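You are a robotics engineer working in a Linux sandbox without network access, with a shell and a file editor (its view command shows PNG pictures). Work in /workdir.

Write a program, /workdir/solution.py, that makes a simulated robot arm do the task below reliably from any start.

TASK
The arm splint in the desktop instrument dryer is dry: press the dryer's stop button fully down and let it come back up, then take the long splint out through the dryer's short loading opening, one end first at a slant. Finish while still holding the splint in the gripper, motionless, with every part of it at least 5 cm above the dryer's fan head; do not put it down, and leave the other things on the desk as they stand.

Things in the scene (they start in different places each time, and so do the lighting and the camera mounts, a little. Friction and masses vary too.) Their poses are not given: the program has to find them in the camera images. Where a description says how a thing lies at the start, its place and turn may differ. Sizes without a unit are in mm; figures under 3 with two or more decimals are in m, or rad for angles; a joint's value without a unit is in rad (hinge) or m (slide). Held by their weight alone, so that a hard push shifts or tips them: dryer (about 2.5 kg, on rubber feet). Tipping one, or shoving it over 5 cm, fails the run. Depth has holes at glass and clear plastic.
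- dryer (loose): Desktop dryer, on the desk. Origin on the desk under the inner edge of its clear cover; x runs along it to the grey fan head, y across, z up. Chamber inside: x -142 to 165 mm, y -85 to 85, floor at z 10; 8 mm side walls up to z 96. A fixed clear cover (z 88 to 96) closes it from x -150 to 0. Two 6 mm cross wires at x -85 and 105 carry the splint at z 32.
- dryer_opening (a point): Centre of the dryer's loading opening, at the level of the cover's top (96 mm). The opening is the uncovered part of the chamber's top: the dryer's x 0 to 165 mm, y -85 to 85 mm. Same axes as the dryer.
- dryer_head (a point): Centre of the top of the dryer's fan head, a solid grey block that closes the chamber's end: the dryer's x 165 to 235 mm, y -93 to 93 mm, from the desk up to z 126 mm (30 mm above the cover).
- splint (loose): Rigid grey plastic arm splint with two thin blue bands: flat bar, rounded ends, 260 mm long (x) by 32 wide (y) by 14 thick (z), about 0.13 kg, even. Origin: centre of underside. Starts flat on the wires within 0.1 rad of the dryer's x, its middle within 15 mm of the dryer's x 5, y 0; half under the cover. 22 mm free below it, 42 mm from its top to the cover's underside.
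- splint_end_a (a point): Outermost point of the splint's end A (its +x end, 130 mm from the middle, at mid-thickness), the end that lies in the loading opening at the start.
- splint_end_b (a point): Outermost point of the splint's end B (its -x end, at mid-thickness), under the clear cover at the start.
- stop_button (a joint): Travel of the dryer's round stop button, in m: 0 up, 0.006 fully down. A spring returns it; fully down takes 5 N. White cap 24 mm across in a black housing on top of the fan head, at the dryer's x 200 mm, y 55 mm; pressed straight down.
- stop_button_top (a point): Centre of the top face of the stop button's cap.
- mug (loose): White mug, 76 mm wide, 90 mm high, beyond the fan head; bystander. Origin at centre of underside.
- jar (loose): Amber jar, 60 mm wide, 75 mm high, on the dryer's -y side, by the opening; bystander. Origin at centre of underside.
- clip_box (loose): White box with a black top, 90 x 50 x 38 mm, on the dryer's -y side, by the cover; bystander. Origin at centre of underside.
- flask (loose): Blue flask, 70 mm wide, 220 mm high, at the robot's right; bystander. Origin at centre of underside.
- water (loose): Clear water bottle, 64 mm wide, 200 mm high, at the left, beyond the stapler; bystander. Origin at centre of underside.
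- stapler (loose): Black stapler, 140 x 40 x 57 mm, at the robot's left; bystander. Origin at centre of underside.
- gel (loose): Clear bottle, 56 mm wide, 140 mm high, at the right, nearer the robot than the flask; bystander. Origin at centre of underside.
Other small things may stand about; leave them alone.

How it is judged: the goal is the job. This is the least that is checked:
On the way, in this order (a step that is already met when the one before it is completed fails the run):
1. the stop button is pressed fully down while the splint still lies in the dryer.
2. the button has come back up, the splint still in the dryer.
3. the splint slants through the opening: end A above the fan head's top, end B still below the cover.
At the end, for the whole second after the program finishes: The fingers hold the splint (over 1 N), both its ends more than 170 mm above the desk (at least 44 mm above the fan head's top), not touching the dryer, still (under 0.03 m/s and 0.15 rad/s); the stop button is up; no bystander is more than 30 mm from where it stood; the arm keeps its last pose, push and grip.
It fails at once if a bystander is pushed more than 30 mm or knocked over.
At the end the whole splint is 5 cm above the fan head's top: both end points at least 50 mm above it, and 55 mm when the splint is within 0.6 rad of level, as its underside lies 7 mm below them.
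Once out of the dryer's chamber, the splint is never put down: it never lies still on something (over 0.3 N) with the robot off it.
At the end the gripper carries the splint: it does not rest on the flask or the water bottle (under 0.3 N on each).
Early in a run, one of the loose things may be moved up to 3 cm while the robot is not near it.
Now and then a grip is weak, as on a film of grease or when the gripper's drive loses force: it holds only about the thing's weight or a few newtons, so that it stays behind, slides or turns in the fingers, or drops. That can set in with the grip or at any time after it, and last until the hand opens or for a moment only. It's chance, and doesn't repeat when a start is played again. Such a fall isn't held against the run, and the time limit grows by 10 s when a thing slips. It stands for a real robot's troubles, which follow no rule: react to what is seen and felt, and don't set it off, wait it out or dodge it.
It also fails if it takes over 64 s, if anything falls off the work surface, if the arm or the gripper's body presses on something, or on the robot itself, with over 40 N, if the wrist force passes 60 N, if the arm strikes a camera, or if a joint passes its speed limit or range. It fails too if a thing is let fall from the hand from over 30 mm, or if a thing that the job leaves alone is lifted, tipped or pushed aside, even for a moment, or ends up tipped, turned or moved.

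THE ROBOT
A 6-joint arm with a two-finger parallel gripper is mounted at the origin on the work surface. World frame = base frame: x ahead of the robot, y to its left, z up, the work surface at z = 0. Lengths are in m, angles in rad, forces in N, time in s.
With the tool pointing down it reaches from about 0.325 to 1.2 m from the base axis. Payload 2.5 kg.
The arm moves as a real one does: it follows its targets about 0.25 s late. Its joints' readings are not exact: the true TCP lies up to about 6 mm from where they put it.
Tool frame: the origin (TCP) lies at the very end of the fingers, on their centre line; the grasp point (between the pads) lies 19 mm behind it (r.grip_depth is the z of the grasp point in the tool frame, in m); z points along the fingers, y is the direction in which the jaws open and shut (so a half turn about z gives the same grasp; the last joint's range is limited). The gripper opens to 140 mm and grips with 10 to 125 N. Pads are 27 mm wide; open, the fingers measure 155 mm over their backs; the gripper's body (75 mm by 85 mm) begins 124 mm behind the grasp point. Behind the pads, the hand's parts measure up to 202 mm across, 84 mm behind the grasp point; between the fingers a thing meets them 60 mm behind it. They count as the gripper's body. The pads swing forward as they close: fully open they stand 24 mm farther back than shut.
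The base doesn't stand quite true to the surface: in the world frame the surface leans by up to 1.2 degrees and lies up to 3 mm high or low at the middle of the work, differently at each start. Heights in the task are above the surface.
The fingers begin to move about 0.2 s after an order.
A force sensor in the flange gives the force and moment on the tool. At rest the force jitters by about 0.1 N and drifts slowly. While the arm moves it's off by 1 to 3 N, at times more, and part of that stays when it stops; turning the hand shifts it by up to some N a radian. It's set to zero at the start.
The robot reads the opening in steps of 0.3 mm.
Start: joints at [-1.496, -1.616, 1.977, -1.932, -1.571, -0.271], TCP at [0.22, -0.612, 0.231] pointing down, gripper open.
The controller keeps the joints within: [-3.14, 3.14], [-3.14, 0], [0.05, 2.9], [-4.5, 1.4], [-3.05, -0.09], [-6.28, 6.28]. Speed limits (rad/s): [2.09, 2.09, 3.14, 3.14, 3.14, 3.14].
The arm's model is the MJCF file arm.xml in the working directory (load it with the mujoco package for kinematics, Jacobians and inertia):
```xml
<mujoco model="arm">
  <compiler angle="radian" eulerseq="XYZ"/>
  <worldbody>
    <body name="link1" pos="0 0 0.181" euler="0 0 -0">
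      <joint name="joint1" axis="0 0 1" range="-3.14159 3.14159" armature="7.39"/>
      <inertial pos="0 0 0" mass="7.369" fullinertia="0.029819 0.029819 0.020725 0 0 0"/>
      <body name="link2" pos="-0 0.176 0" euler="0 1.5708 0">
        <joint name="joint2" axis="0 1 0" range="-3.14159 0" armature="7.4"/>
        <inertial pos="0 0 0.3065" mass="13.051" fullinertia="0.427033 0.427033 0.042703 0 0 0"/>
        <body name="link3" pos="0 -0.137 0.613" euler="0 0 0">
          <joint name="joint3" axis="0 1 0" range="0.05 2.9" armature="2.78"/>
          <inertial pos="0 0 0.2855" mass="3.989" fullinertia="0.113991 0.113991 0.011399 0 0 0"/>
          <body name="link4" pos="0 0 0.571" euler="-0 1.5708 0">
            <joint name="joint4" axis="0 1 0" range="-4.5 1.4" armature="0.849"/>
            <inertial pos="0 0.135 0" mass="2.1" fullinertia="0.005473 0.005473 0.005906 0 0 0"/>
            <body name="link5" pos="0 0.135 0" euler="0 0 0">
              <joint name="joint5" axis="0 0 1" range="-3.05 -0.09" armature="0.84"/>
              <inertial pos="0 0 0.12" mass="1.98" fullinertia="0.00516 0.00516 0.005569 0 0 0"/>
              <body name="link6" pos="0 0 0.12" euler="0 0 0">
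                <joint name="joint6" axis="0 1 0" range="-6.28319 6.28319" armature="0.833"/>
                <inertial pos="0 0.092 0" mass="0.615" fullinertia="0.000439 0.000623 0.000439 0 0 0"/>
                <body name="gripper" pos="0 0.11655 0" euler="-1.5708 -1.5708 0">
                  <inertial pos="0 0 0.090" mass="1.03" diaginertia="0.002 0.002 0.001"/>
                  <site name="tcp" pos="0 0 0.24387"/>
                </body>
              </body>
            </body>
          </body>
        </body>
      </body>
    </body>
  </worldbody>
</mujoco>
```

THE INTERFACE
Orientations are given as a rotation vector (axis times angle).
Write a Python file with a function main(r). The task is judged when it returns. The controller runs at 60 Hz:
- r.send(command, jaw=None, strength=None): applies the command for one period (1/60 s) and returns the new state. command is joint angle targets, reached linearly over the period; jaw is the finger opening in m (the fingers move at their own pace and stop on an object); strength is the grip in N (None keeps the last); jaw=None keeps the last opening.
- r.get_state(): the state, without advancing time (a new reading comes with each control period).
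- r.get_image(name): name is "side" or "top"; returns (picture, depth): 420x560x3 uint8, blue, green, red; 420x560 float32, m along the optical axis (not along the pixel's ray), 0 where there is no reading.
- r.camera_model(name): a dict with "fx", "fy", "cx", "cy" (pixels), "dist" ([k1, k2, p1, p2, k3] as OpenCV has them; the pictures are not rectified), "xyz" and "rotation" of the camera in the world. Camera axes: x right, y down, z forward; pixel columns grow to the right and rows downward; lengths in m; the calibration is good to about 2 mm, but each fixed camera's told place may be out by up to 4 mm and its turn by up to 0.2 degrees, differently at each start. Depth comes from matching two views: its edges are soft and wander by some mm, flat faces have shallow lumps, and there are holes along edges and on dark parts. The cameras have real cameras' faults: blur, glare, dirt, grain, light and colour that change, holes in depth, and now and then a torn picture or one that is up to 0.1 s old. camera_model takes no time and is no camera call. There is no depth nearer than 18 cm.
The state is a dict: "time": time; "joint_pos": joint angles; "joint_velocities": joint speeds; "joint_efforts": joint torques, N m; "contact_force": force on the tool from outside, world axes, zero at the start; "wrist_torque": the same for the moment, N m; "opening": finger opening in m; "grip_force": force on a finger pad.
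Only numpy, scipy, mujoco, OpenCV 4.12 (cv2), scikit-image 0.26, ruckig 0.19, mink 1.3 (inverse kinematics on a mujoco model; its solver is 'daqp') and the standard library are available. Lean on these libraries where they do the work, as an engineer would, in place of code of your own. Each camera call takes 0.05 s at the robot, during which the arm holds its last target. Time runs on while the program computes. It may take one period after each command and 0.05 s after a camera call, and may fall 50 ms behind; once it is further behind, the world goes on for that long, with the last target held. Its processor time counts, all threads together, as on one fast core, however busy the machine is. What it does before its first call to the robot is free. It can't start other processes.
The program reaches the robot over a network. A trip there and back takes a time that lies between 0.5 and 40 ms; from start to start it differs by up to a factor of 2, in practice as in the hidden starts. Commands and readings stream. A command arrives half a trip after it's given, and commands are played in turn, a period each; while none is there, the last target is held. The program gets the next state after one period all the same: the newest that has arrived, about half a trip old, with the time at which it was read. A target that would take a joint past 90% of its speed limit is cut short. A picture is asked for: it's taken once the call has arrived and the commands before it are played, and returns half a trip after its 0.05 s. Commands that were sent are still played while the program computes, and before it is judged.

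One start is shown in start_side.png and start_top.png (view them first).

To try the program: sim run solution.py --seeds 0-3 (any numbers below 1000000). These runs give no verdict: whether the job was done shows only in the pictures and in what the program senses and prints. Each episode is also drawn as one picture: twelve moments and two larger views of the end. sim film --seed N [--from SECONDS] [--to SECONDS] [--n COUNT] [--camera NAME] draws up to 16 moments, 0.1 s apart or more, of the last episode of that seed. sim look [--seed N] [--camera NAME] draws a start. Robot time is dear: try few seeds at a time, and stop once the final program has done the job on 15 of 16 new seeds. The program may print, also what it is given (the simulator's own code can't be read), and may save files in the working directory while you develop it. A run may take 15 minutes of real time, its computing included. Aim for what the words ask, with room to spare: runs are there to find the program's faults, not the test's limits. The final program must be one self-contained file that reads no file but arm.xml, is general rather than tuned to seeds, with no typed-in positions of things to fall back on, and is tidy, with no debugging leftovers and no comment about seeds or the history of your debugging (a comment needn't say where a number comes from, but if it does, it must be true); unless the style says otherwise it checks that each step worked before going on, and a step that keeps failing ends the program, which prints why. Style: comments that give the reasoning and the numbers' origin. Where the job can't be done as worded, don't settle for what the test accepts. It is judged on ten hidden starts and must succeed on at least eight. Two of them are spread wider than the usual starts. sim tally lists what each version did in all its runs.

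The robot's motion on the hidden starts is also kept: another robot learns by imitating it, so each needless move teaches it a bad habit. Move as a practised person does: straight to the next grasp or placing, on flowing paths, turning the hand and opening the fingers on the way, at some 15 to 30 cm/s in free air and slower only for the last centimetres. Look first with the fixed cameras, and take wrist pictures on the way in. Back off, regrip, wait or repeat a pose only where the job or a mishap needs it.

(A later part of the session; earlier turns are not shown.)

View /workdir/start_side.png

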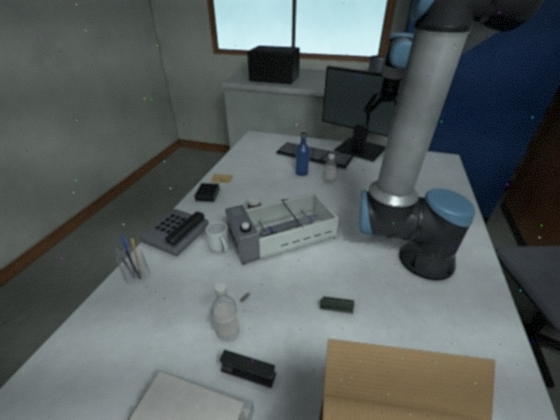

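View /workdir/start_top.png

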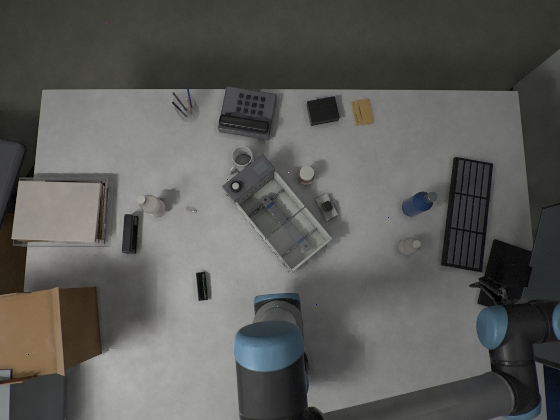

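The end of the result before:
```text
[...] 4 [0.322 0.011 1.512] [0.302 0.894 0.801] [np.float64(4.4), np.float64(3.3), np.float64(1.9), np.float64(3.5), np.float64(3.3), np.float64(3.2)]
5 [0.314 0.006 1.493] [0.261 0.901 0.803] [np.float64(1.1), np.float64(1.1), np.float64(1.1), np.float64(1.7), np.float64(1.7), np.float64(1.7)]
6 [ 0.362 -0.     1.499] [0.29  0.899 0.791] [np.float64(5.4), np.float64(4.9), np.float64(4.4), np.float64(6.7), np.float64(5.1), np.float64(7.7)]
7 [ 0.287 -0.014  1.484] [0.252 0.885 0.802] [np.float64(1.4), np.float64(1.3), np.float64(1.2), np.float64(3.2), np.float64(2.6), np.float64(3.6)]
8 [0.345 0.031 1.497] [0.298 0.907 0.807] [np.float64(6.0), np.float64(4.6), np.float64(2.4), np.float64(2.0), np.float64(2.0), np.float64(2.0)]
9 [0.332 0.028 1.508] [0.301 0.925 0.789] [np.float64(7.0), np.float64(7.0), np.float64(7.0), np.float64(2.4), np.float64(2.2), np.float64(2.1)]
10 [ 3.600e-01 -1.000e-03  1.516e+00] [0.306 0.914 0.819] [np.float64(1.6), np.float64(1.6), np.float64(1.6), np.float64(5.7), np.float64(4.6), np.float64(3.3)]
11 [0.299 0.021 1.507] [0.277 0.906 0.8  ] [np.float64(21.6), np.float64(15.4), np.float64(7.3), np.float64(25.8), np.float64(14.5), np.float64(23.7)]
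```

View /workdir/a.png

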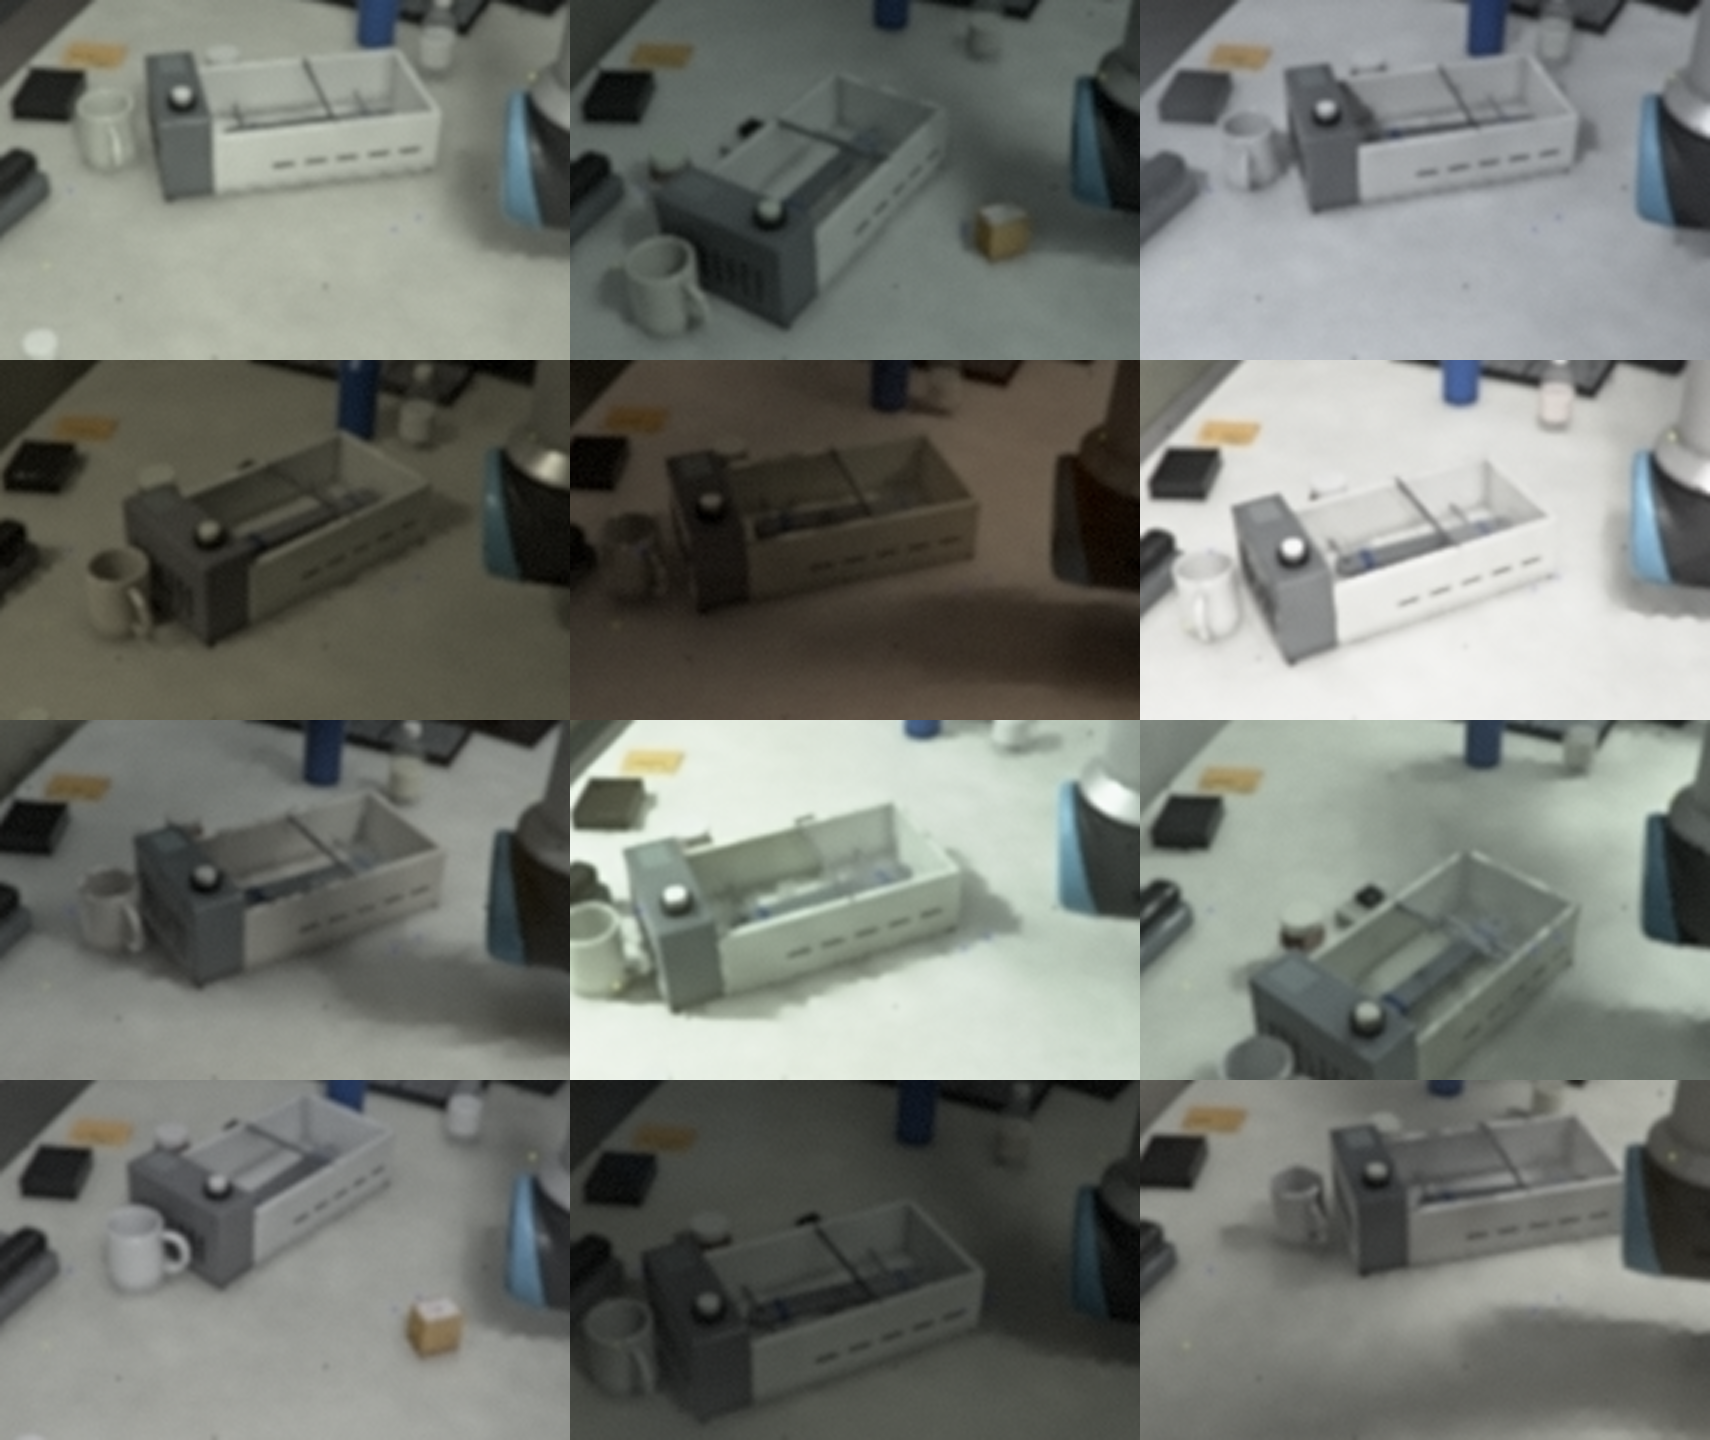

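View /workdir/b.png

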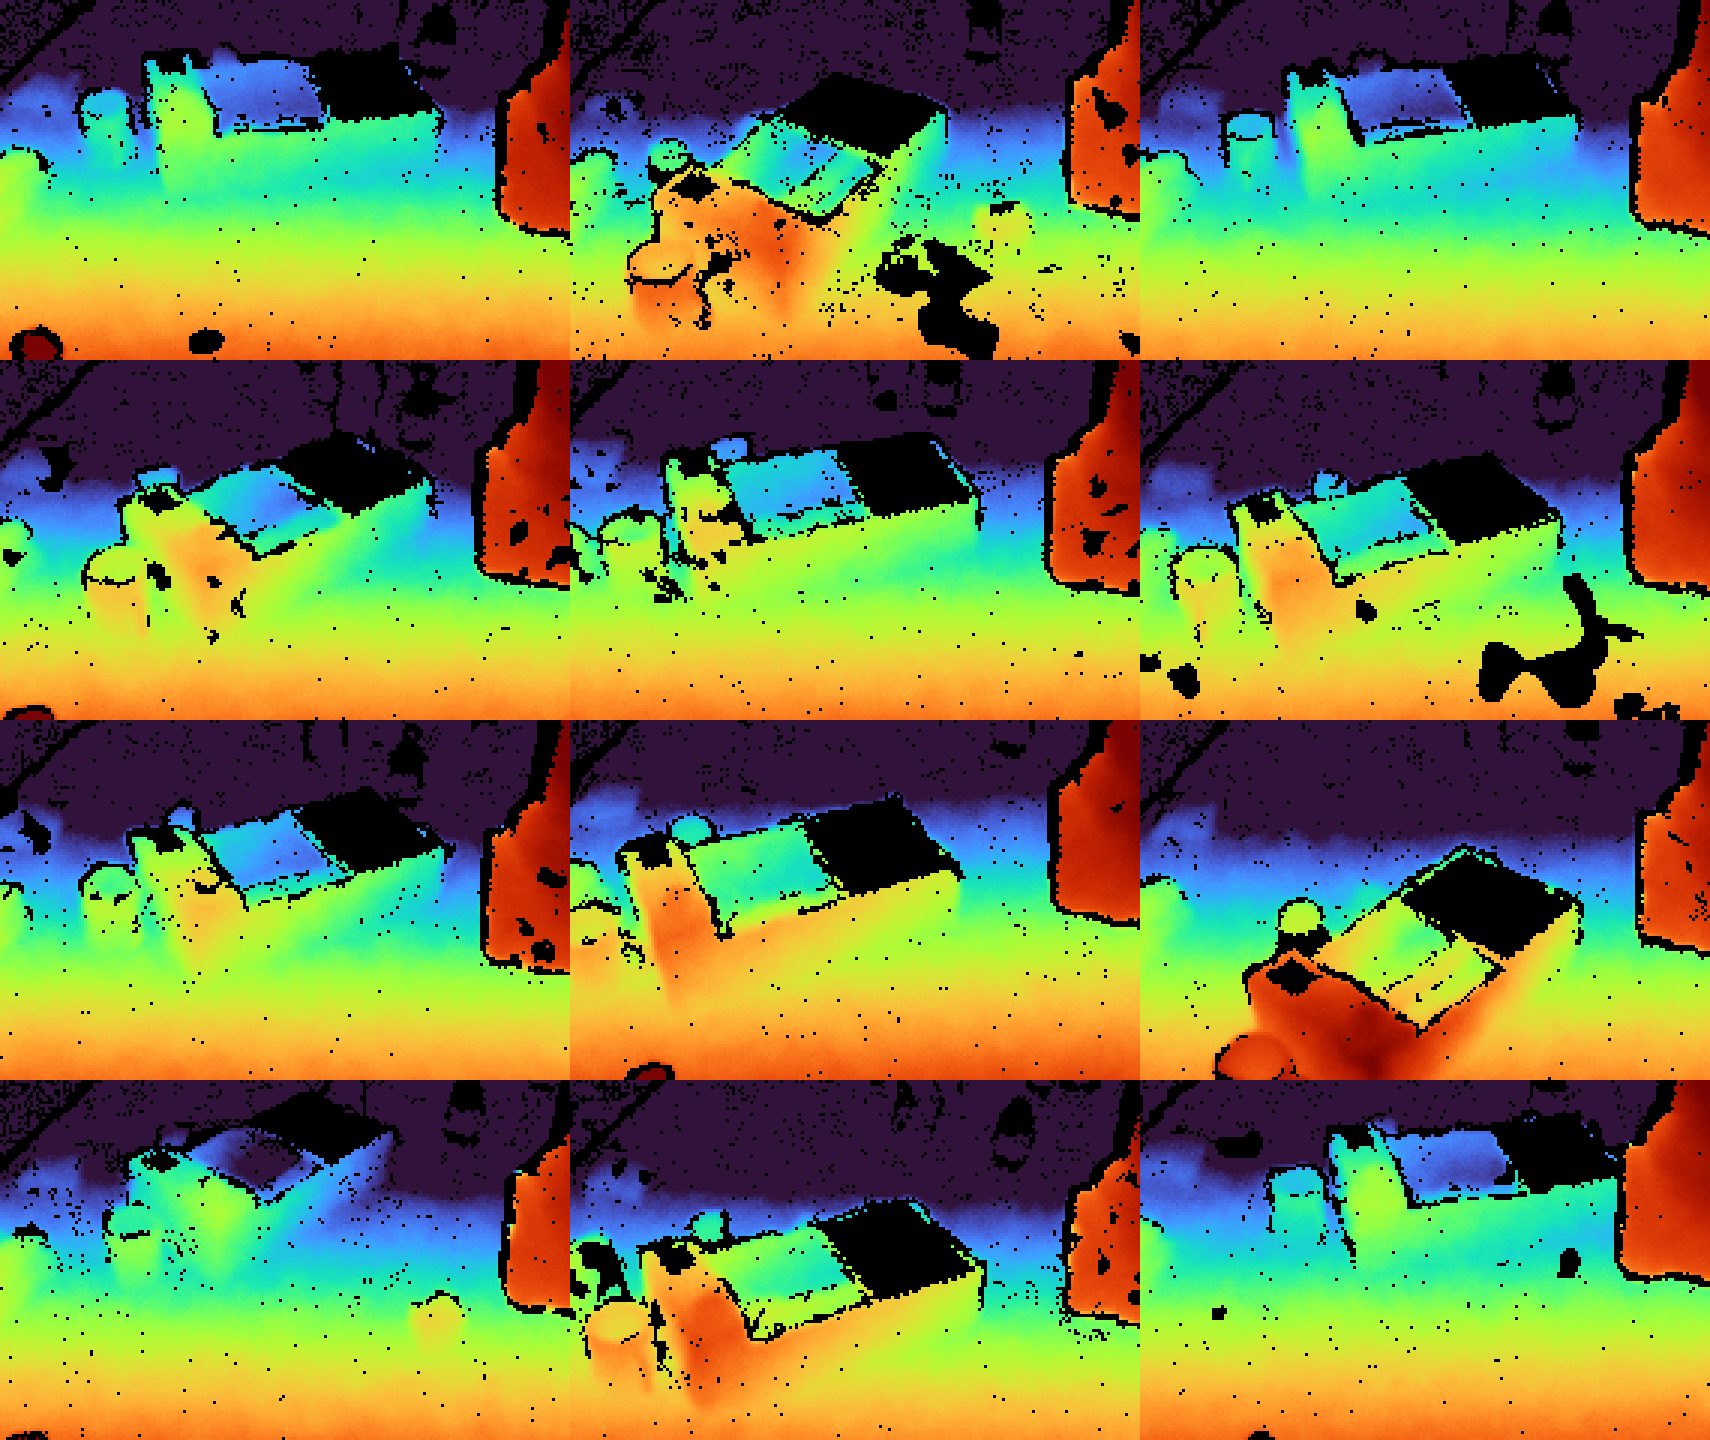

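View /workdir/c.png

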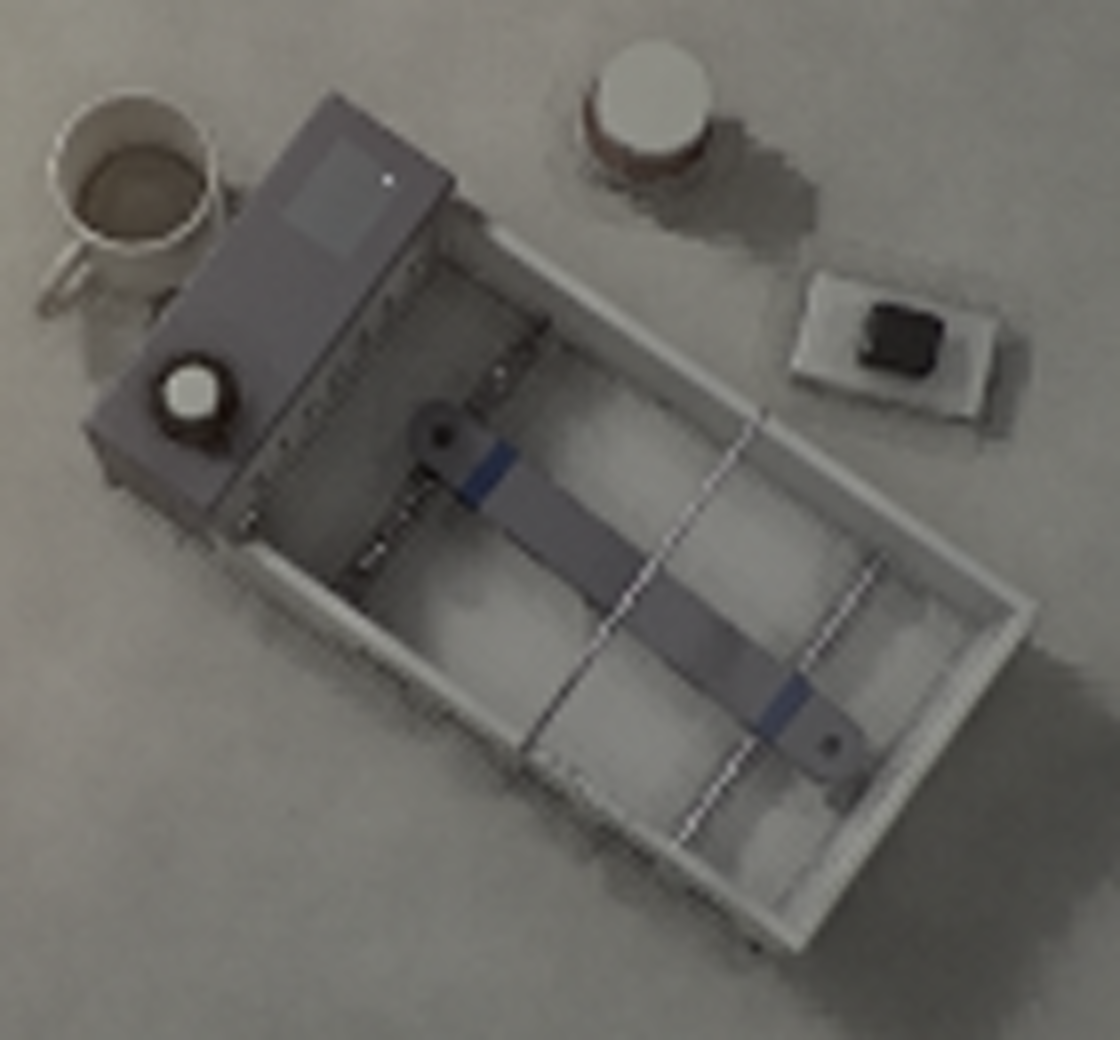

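```bash
cd /workdir; cat > p1.py <<'E'
import pickle,cv2,numpy as np
from scipy.spatial.transform import Rotation as R
def cloud(m,z):
    K=np.array([[m['fx'],0,m['cx']],[0,m['fy'],m['cy']],[0,0,1]])
    u,v=np.meshgrid(np.arange(560.),np.arange(420.))
    n=cv2.undistortPoints(np.stack([u,v],-1).reshape(-1,1,2),K,m['dist']).reshape(420,560,2)
    return np.dstack([n*z[...,None],z])@R.from_rotvec(m['rotation']).as_matrix().T+m['xyz']
ims=[]
for s in range(12):
    d=pickle.load(open(f'data/s{s}.pkl','rb'))
    out=[]
    for c in('top','side'):
      for k in (0,3):
        z=d[c][k][1];P=cloud(d[c+'_m'],z)
        ok=(z>0)&(abs(P[...,2])<.04)&(P[...,0]>.15)&(P[...,0]<.8)&(abs(P[...,1])<.45)
        p=P[ok];w=np.ones(len(p),bool);A=np.c_[p[:,0]-.5,p[:,1],np.ones(len(p))]
        for t in(.015,.008,.006,.006):
            co=np.linalg.lstsq(A[w],p[w,2],rcond=None)[0];e=p[:,2]-A@co;w=abs(e)<t
        out.append(f'{np.degrees(co[0]):5.2f} {np.degrees(co[1]):5.2f} {co[2]*1e3:5.1f} sd{e[w].std()*1e3:.1f}|')
      if s<6:
        H=P[...,2]-(co[0]*(P[...,0]-.5)+co[1]*P[...,1]+co[2])
        cc=cv2.applyColorMap(np.clip(H/.03*255+128,0,255).astype('u1'),cv2.COLORMAP_TURBO);cc[z==0]=0;ims.append(cc)
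    print(s,*out)
cv2.imwrite('a.png',np.vstack([np.hstack(ims[i*4:i*4+4]) for i in range(3)]))
E
python p1.py
cat > geo.py <<'E'
import numpy as np
def box(px,pz,x0,x1,z0,z1):
    dx=np.maximum(x0-px,px-x1);dz=np.maximum(z0-pz,pz-z1)
    return np.hypot(np.maximum(dx,0),np.maximum(dz,0))+np.minimum(np.maximum(dx,dz),0)
def parts(x,z,t):
    c,s=np.cos(t),np.sin(t)
    def pt(px,pz):
        return box((px-x)*c+(pz-z)*s,-(px-x)*s+(pz-z)*c,-130,130,-7,7)
    cs=[(x+a*c-b*s,z+a*s+b*c) for a in(-130,130) for b in(-7,7)]
    m=np.minimum.reduce
    cover=m([pt(0,88),pt(0,96)]+[box(*p,-150,0,88,96) for p in cs])
    head=m([pt(165,126)]+[box(*p,165,235,-100,126) for p in cs])
    wire=m([pt(-85,29)-3,pt(105,29)-3])
    floor=m([p[1]-10 for p in cs])
    return cover,head,wire,floor
if __name__=='__main__':
  X,Z=np.meshgrid(np.arange(0,100,.5),np.arange(35,160,.5),indexing='ij')
  for td in range(0,40,2):
    t=np.radians(td);C=np.minimum.reduce(parts(X,Z,t))
    ok=(Z+(0-X)*np.tan(t)<88)&(Z+(-85-X)*np.tan(t)>25)&(X<70)&(X>10)
    C=np.where(ok,C,-99);i=np.unravel_index(C.argmax(),C.shape)
    print(td,X[i],Z[i],np.round(parts(X[i],Z[i],t),1))
E
python geo.py
```

View /workdir/a.png

```text
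0 -0.09  0.65   6.7 sd3.1|  0.03  0.62   6.8 sd3.1| -0.25  0.73  -0.1 sd2.5| -0.20  0.67   0.0 sd2.5|
1 -0.87  0.18   2.6 sd3.2| -0.98  0.17   2.3 sd3.1| -1.08 -0.12  -9.2 sd2.6| -1.07 -0.18  -8.9 sd2.6|
2  0.47  0.74   1.4 sd3.1|  0.51  0.69   1.5 sd3.1|  0.41  0.90  -2.1 sd2.6|  0.42  0.91  -1.9 sd2.7|
3  1.14  0.18  -2.0 sd3.1|  1.02  0.11  -2.2 sd3.1|  1.21  0.06   1.1 sd2.6|  1.24  0.07   1.0 sd2.6|
4 -0.90 -0.29   7.4 sd3.1| -0.91 -0.33   7.5 sd3.1| -0.82 -0.08   0.9 sd2.6| -0.86 -0.11   1.0 sd2.6|
5  0.02  1.00  -9.6 sd3.1|  0.09  1.07  -9.5 sd3.1|  0.02  1.10  -0.5 sd2.6|  0.02  1.05  -0.0 sd2.6|
6 -0.79 -0.03   0.1 sd3.1| -0.79 -0.00   0.3 sd3.1| -0.64  0.06   3.2 sd2.6| -0.67  0.04   3.3 sd2.5|
7  0.69  0.84   5.5 sd3.1|  0.67  0.88   5.4 sd3.2|  0.53  0.85   5.0 sd2.5|  0.57  0.85   5.0 sd2.5|
8 -0.48 -0.03   2.3 sd3.1| -0.55  0.02   2.3 sd3.1| -0.62 -0.14   1.6 sd2.6| -0.56 -0.21   1.9 sd2.7|
9 -0.50 -0.52   1.7 sd3.1| -0.50 -0.56   1.9 sd3.1| -0.94 -0.19  -3.7 sd2.6| -0.93 -0.22  -3.5 sd2.7|
10 -0.77  0.62  -2.3 sd3.2| -0.75  0.63  -2.2 sd3.2| -0.92  0.52   2.9 sd2.6| -0.88  0.53   2.9 sd2.6|
11  0.39 -0.44   0.8 sd3.2|  0.30 -0.51   0.6 sd3.1|  0.36 -0.37  -0.8 sd2.7|  0.37 -0.38  -0.8 sd2.6|
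0 10.5 60.0 [21.  24.5 21.  43. ]
2 14.5 62.0 [19.5 20.3 19.5 40.5]
4 14.5 64.0 [18.  20.3 18.  37.9]
6 14.5 66.0 [16.4 20.5 16.4 35.4]
8 18.0 68.5 [14.8 17.3 14.8 33.5]
10 14.0 70.0 [13.2 21.8 13.2 30.5]
12 18.5 73.0 [11.5 17.9 11.5 29.1]
14 25.5 77.0 [ 9.8 11.7  9.8 28.8]
16 27.0 80.0 [ 8.1 11.1  8.2 27.4]
18 26.5 82.5 [ 6.4 12.7  6.4 25.7]
20 35.0 88.0 [ 5.   5.4  5.  27. ]
22 56.5 96.5 [ 6.3  6.3 23.6 31.3]
24 69.0 101.0 [ 9.2  9.2 37.  31.7]
26 62.0 97.0 [12.1 12.1 28.9 23.7]
28 64.5 104.5 [ 8.7 21.2 34.4 27.3]
30 47.5 101.5 [ 5.1 30.5 18.  20.4]
32 31.0 97.5 [ 1.4 39.8  1.7 12.7]
34 42.5 111.0 [-2.3 49.1 18.6 22.5]
36 43.0 118.0 [-6.  58.2 22.9 25.9]
38 0.0 35.0 [ 34.8  58.2  37.6 -60.6]
```

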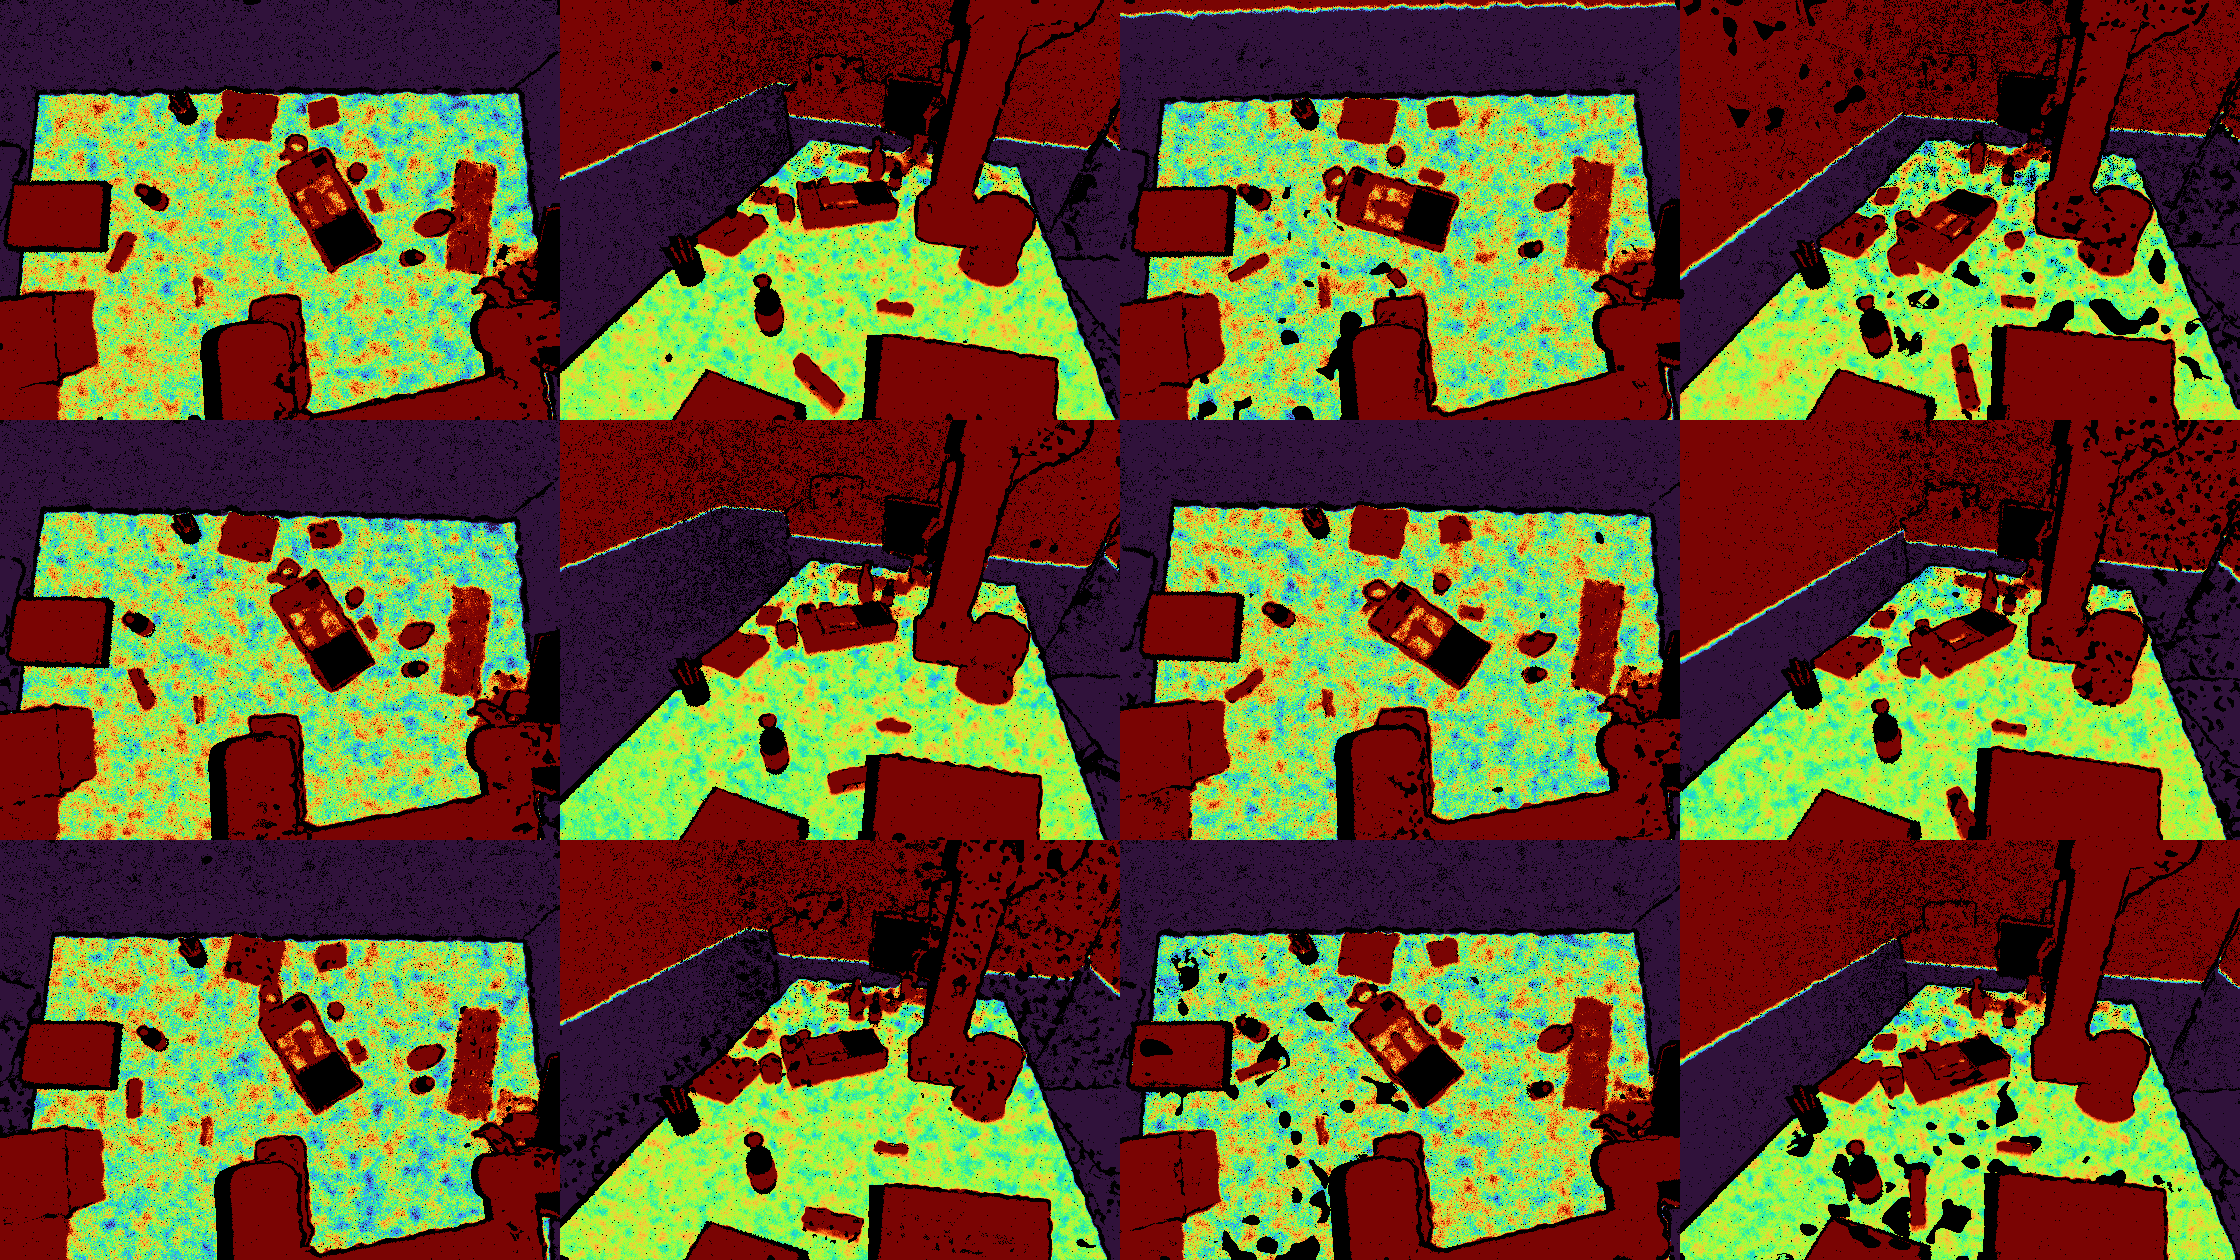

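```bash
cd /workdir; cat > per.py <<'E'
import pickle,cv2,numpy as np,time
from scipy.spatial.transform import Rotation
from scipy.optimize import minimize
def pose(p=(0,0,0),rv=(0,0,0)):
    T=np.eye(4);T[:3,:3]=Rotation.from_rotvec(rv).as_matrix();T[:3,3]=p;return T
def apply(T,p): return np.asarray(p)@T[:3,:3].T+T[:3,3]
class Camera:
    def __init__(s,m):
        s.m=m;s.T=pose(m['xyz'],m['rotation']);s.inv=np.linalg.inv(s.T)
        s.K=np.array([[m['fx'],0,m['cx']],[0,m['fy'],m['cy']],[0,0,1]])
        s.maps=cv2.initUndistortRectifyMap(s.K,np.array(m['dist']),None,s.K,(560,420),cv2.CV_32FC1)
        u,v=np.meshgrid(np.arange(560.),np.arange(420.))
        s.rays=(np.dstack([(u-m['cx'])/m['fx'],(v-m['cy'])/m['fy'],np.ones_like(u)])@s.T[:3,:3].T).astype('f4')
    def project(s,p):
        q=apply(s.inv,p)@s.K.T
        return q[...,:2]/q[...,2:]
class View:
    def __init__(s,cam,frames):
        s.cam=cam
        s.bgr=cv2.remap(np.mean([f[0] for f in frames],0,dtype='f4'),*cam.maps,cv2.INTER_CUBIC)
        s.depth=cv2.remap(frames[-1][1],*cam.maps,cv2.INTER_NEAREST)
        s.xyz=cam.rays*s.depth[...,None]+cam.T[:3,3].astype('f4')
        s.gray=np.log(np.maximum(s.bgr.mean(2),0)+8)
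    def sample(s,im,p,interp=cv2.INTER_LINEAR):
        uv=s.cam.project(p).astype('f4')
        return cv2.remap(im,uv,None,interp)
def desk(v):
    p=v.xyz[::4,::4][v.depth[::4,::4]>0]
    p=p[(abs(p[:,2])<.04)&(p[:,0]>.1)&(p[:,0]<.85)&(abs(p[:,1])<.6)]
    A=np.c_[p[:,0]-.5,p[:,1],np.ones(len(p))];w=np.ones(len(p),bool)
    for t in(.015,.008,.006,.006):
        co=np.linalg.lstsq(A[w],p[w,2],rcond=None)[0];w=abs(p[:,2]-A@co)<t
    return co
def grid(x0,x1,y0,y1,z,st):
    X,Y=np.meshgrid(np.arange(x0,x1+1e-9,st),np.arange(y0,y1+1e-9,st))
    return np.dstack([X,Y,np.full_like(X,z)])
def coarse(v,D,co):
    h=v.xyz[...,2]-(co[0]*(v.xyz[...,0]-.5)+co[1]*v.xyz[...,1]+co[2]);ok=v.depth>0
    maps=[]
    for m,z in ((ok&(abs(h-.128)<.018),.126),(~ok,.096),(ok&(h<.06),.03)):
        maps.append(v.sample(cv2.blur(m.astype('f4'),(3,3)),apply(D,grid(-.5,.6,-.8,.8,z,.005))))
    iy,ix=np.nonzero(maps[0][::2,::2]>.5);ix*=2;iy*=2
    ya=np.radians(np.arange(0,360,4));c,s=np.cos(ya)[:,None],np.sin(ya)[:,None]
    sc=0
    for m,(x0,x1,y),w in zip(maps,((.175,.225,.075),(-.125,-.025,.075),(.03,.13,.05)),(1,1,1)):
        g=grid(x0,x1,-y,y,0,.025).reshape(-1,3)-[.2,0,0]
        dx=np.rint((c*g[:,0]-s*g[:,1])/.005).astype(int);dy=np.rint((s*g[:,0]+c*g[:,1])/.005).astype(int)
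        sc=sc+np.take(m,(iy*m.shape[1]+ix)[:,None,None]+dy*m.shape[1]+dx,mode='clip').mean(2)
    i,j=np.unravel_index(sc.argmax(),sc.shape)
    return np.array([-.5+ix[i]*.005-.2*c[j,0],-.8+iy[i]*.005-.2*s[j,0],ya[j]]),sc.max(),len(ix)
def seg(a,b,n,w,pol):
    a,b=np.array(a)/1e3,np.array(b)/1e3;k=int(np.linalg.norm(b-a)/.005)
    return [(*(a+(b-a)*(i+.5)/k),*n,w,pol) for i in range(k)]
def ring(c,r,w,pol,k=16):
    return [(c[0]/1e3+r/1e3*np.cos(t),c[1]/1e3+r/1e3*np.sin(t),c[2]/1e3,np.cos(t),np.sin(t),0,w,pol) for t in np.arange(k)*2*np.pi/k]
E=np.array(seg((235,-93,126),(235,93,126),(1,0,0),1,1)+seg((165,93,126),(235,93,126),(0,1,0),1,0)+seg((165,-93,126),(235,-93,126),(0,-1,0),1,0)
 +seg((-150,93,96),(160,93,96),(0,1,0),.6,-1)+seg((-150,-93,96),(160,-93,96),(0,-1,0),.6,-1)+seg((-150,-93,96),(-150,93,96),(-1,0,0),.6,-1)
 +seg((-142,85,96),(160,85,96),(0,1,0),.6,1)+seg((-142,-85,96),(160,-85,96),(0,-1,0),.6,1)+seg((-142,-85,96),(-142,85,96),(-1,0,0),.6,1)
 +ring((200,55,146),12,1.5,-1))
def score(v,D,ps,E,d):
    c,s=np.cos(ps[:,2:]),np.sin(ps[:,2:]);o=[]
    for k in(1,-1):
        p=E[:,:3]+k*d*E[:,3:6]
        P=np.stack([ps[:,:1]+c*p[:,0]-s*p[:,1],ps[:,1:2]+s*p[:,0]+c*p[:,1],p[:,2]+0*c],-1)
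        o.append(v.sample(v.gray,apply(D,P)))
    g=o[0]-o[1];g=np.where(E[:,7]==0,abs(g),g*E[:,7])
    return np.tanh(g/.3)@E[:,6]/E[:,6].sum()
def fine(v,D,p):
    for st,n,d in((.004,4,.004),(.002,2,.003),(.001,1,.003),(.0005,1,.003),(.00025,1,.003)):
        a=np.arange(-n,n+1)*st
        ps=p+np.stack(np.meshgrid(a,a,a/.2),-1).reshape(-1,3)
        sc=score(v,D,ps,E,d);p=ps[sc.argmax()]
    return p,sc.max()
def load(s):
    d=pickle.load(open(f'data/s{s}.pkl','rb'))
    v=View(Camera(d['top_m']),d['top'][:3]);w=View(Camera(d['side_m']),d['side'][:3])
    t=time.time();co=desk(v);c2=desk(w);cm=(co+c2)/2;D=pose((.5,0,0),(cm[1],-cm[0],0))
    p,sc,n=coarse(v,D,co);t1=time.time();q,s2=fine(v,D,p)
    print(s,p.round(3),round(sc,2),n,(q-p).round(4),round(s2,2),round(t1-t,3),round(time.time()-t1,3))
    return v,w,D@pose((q[0],q[1],0),(0,0,q[2]))
if __name__=='__main__':
    A=[[],[],[]]
    for s in range(12):
        v,w,T=load(s)
        for a,z in zip(A,(.046,.096,.126)):
            im=v.sample(v.bgr,apply(T,grid(-.18,.26,-.12,.12,z,.001))[::-1],cv2.INTER_CUBIC);a.append(np.clip(im/im.mean((0,1))*120,0,255))
    cv2.imwrite('a.png',np.vstack([np.hstack(A[0][i*3:i*3+3]) for i in range(4)]))
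    cv2.imwrite('b.png',cv2.resize(np.vstack([np.mean(a,0) for a in A[1:]]),None,fx=3,fy=3))
E
python per.py
```

View /workdir/a.png

View /workdir/b.png

```text
0 [ 0.03  -0.186  0.559] 2.77 169 [ 0.0008  0.0068 -0.0525] 0.64 0.014 0.035
1 [ 0.062 -0.014  1.326] 2.76 166 [-0.0045  0.0038 -0.0713] 0.62 0.02 0.042
2 [ 0.028 -0.168  0.628] 2.74 157 [ 0.0055  0.     -0.055 ] 0.63 0.012 0.041
3 [-0.002 -0.106  0.977] 2.73 152 [ 0.0075 -0.0005 -0.0175] 0.55 0.014 0.034
4 [ 0.02  -0.106  0.559] 2.78 168 [0.0015 0.0055 0.0012] 0.62 0.013 0.035
5 [ 0.026 -0.049  0.768] 2.77 160 [-0.0025  0.0097 -0.0488] 0.62 0.013 0.039
6 [-0.014 -0.139  0.838] 2.67 153 [ 0.0035  0.0005 -0.0363] 0.55 0.013 0.036
7 [0.047 0.001 0.698] 2.84 163 [ 0.0043 -0.0012 -0.0138] 0.58 0.013 0.038
8 [-0.038  0.08   1.117] 2.8 177 [ 0.0125 -0.003   0.015 ] 0.6 0.013 0.036
9 [ 0.102 -0.23   1.117] 2.65 147 [ 0.0005 -0.002   0.0037] 0.53 0.012 0.033
10 [0.026 0.031 0.768] 2.77 157 [ 0.0035  0.003  -0.01  ] 0.68 0.017 0.041
11 [-0.077 -0.184  0.489] 2.59 173 [ 0.003  -0.0018  0.035 ] 0.39 0.015 0.036
[ WARN:0@1.401] global loadsave.cpp:1063 imwrite_ Unsupported depth image for selected encoder is fallbacked to CV_8U.
```

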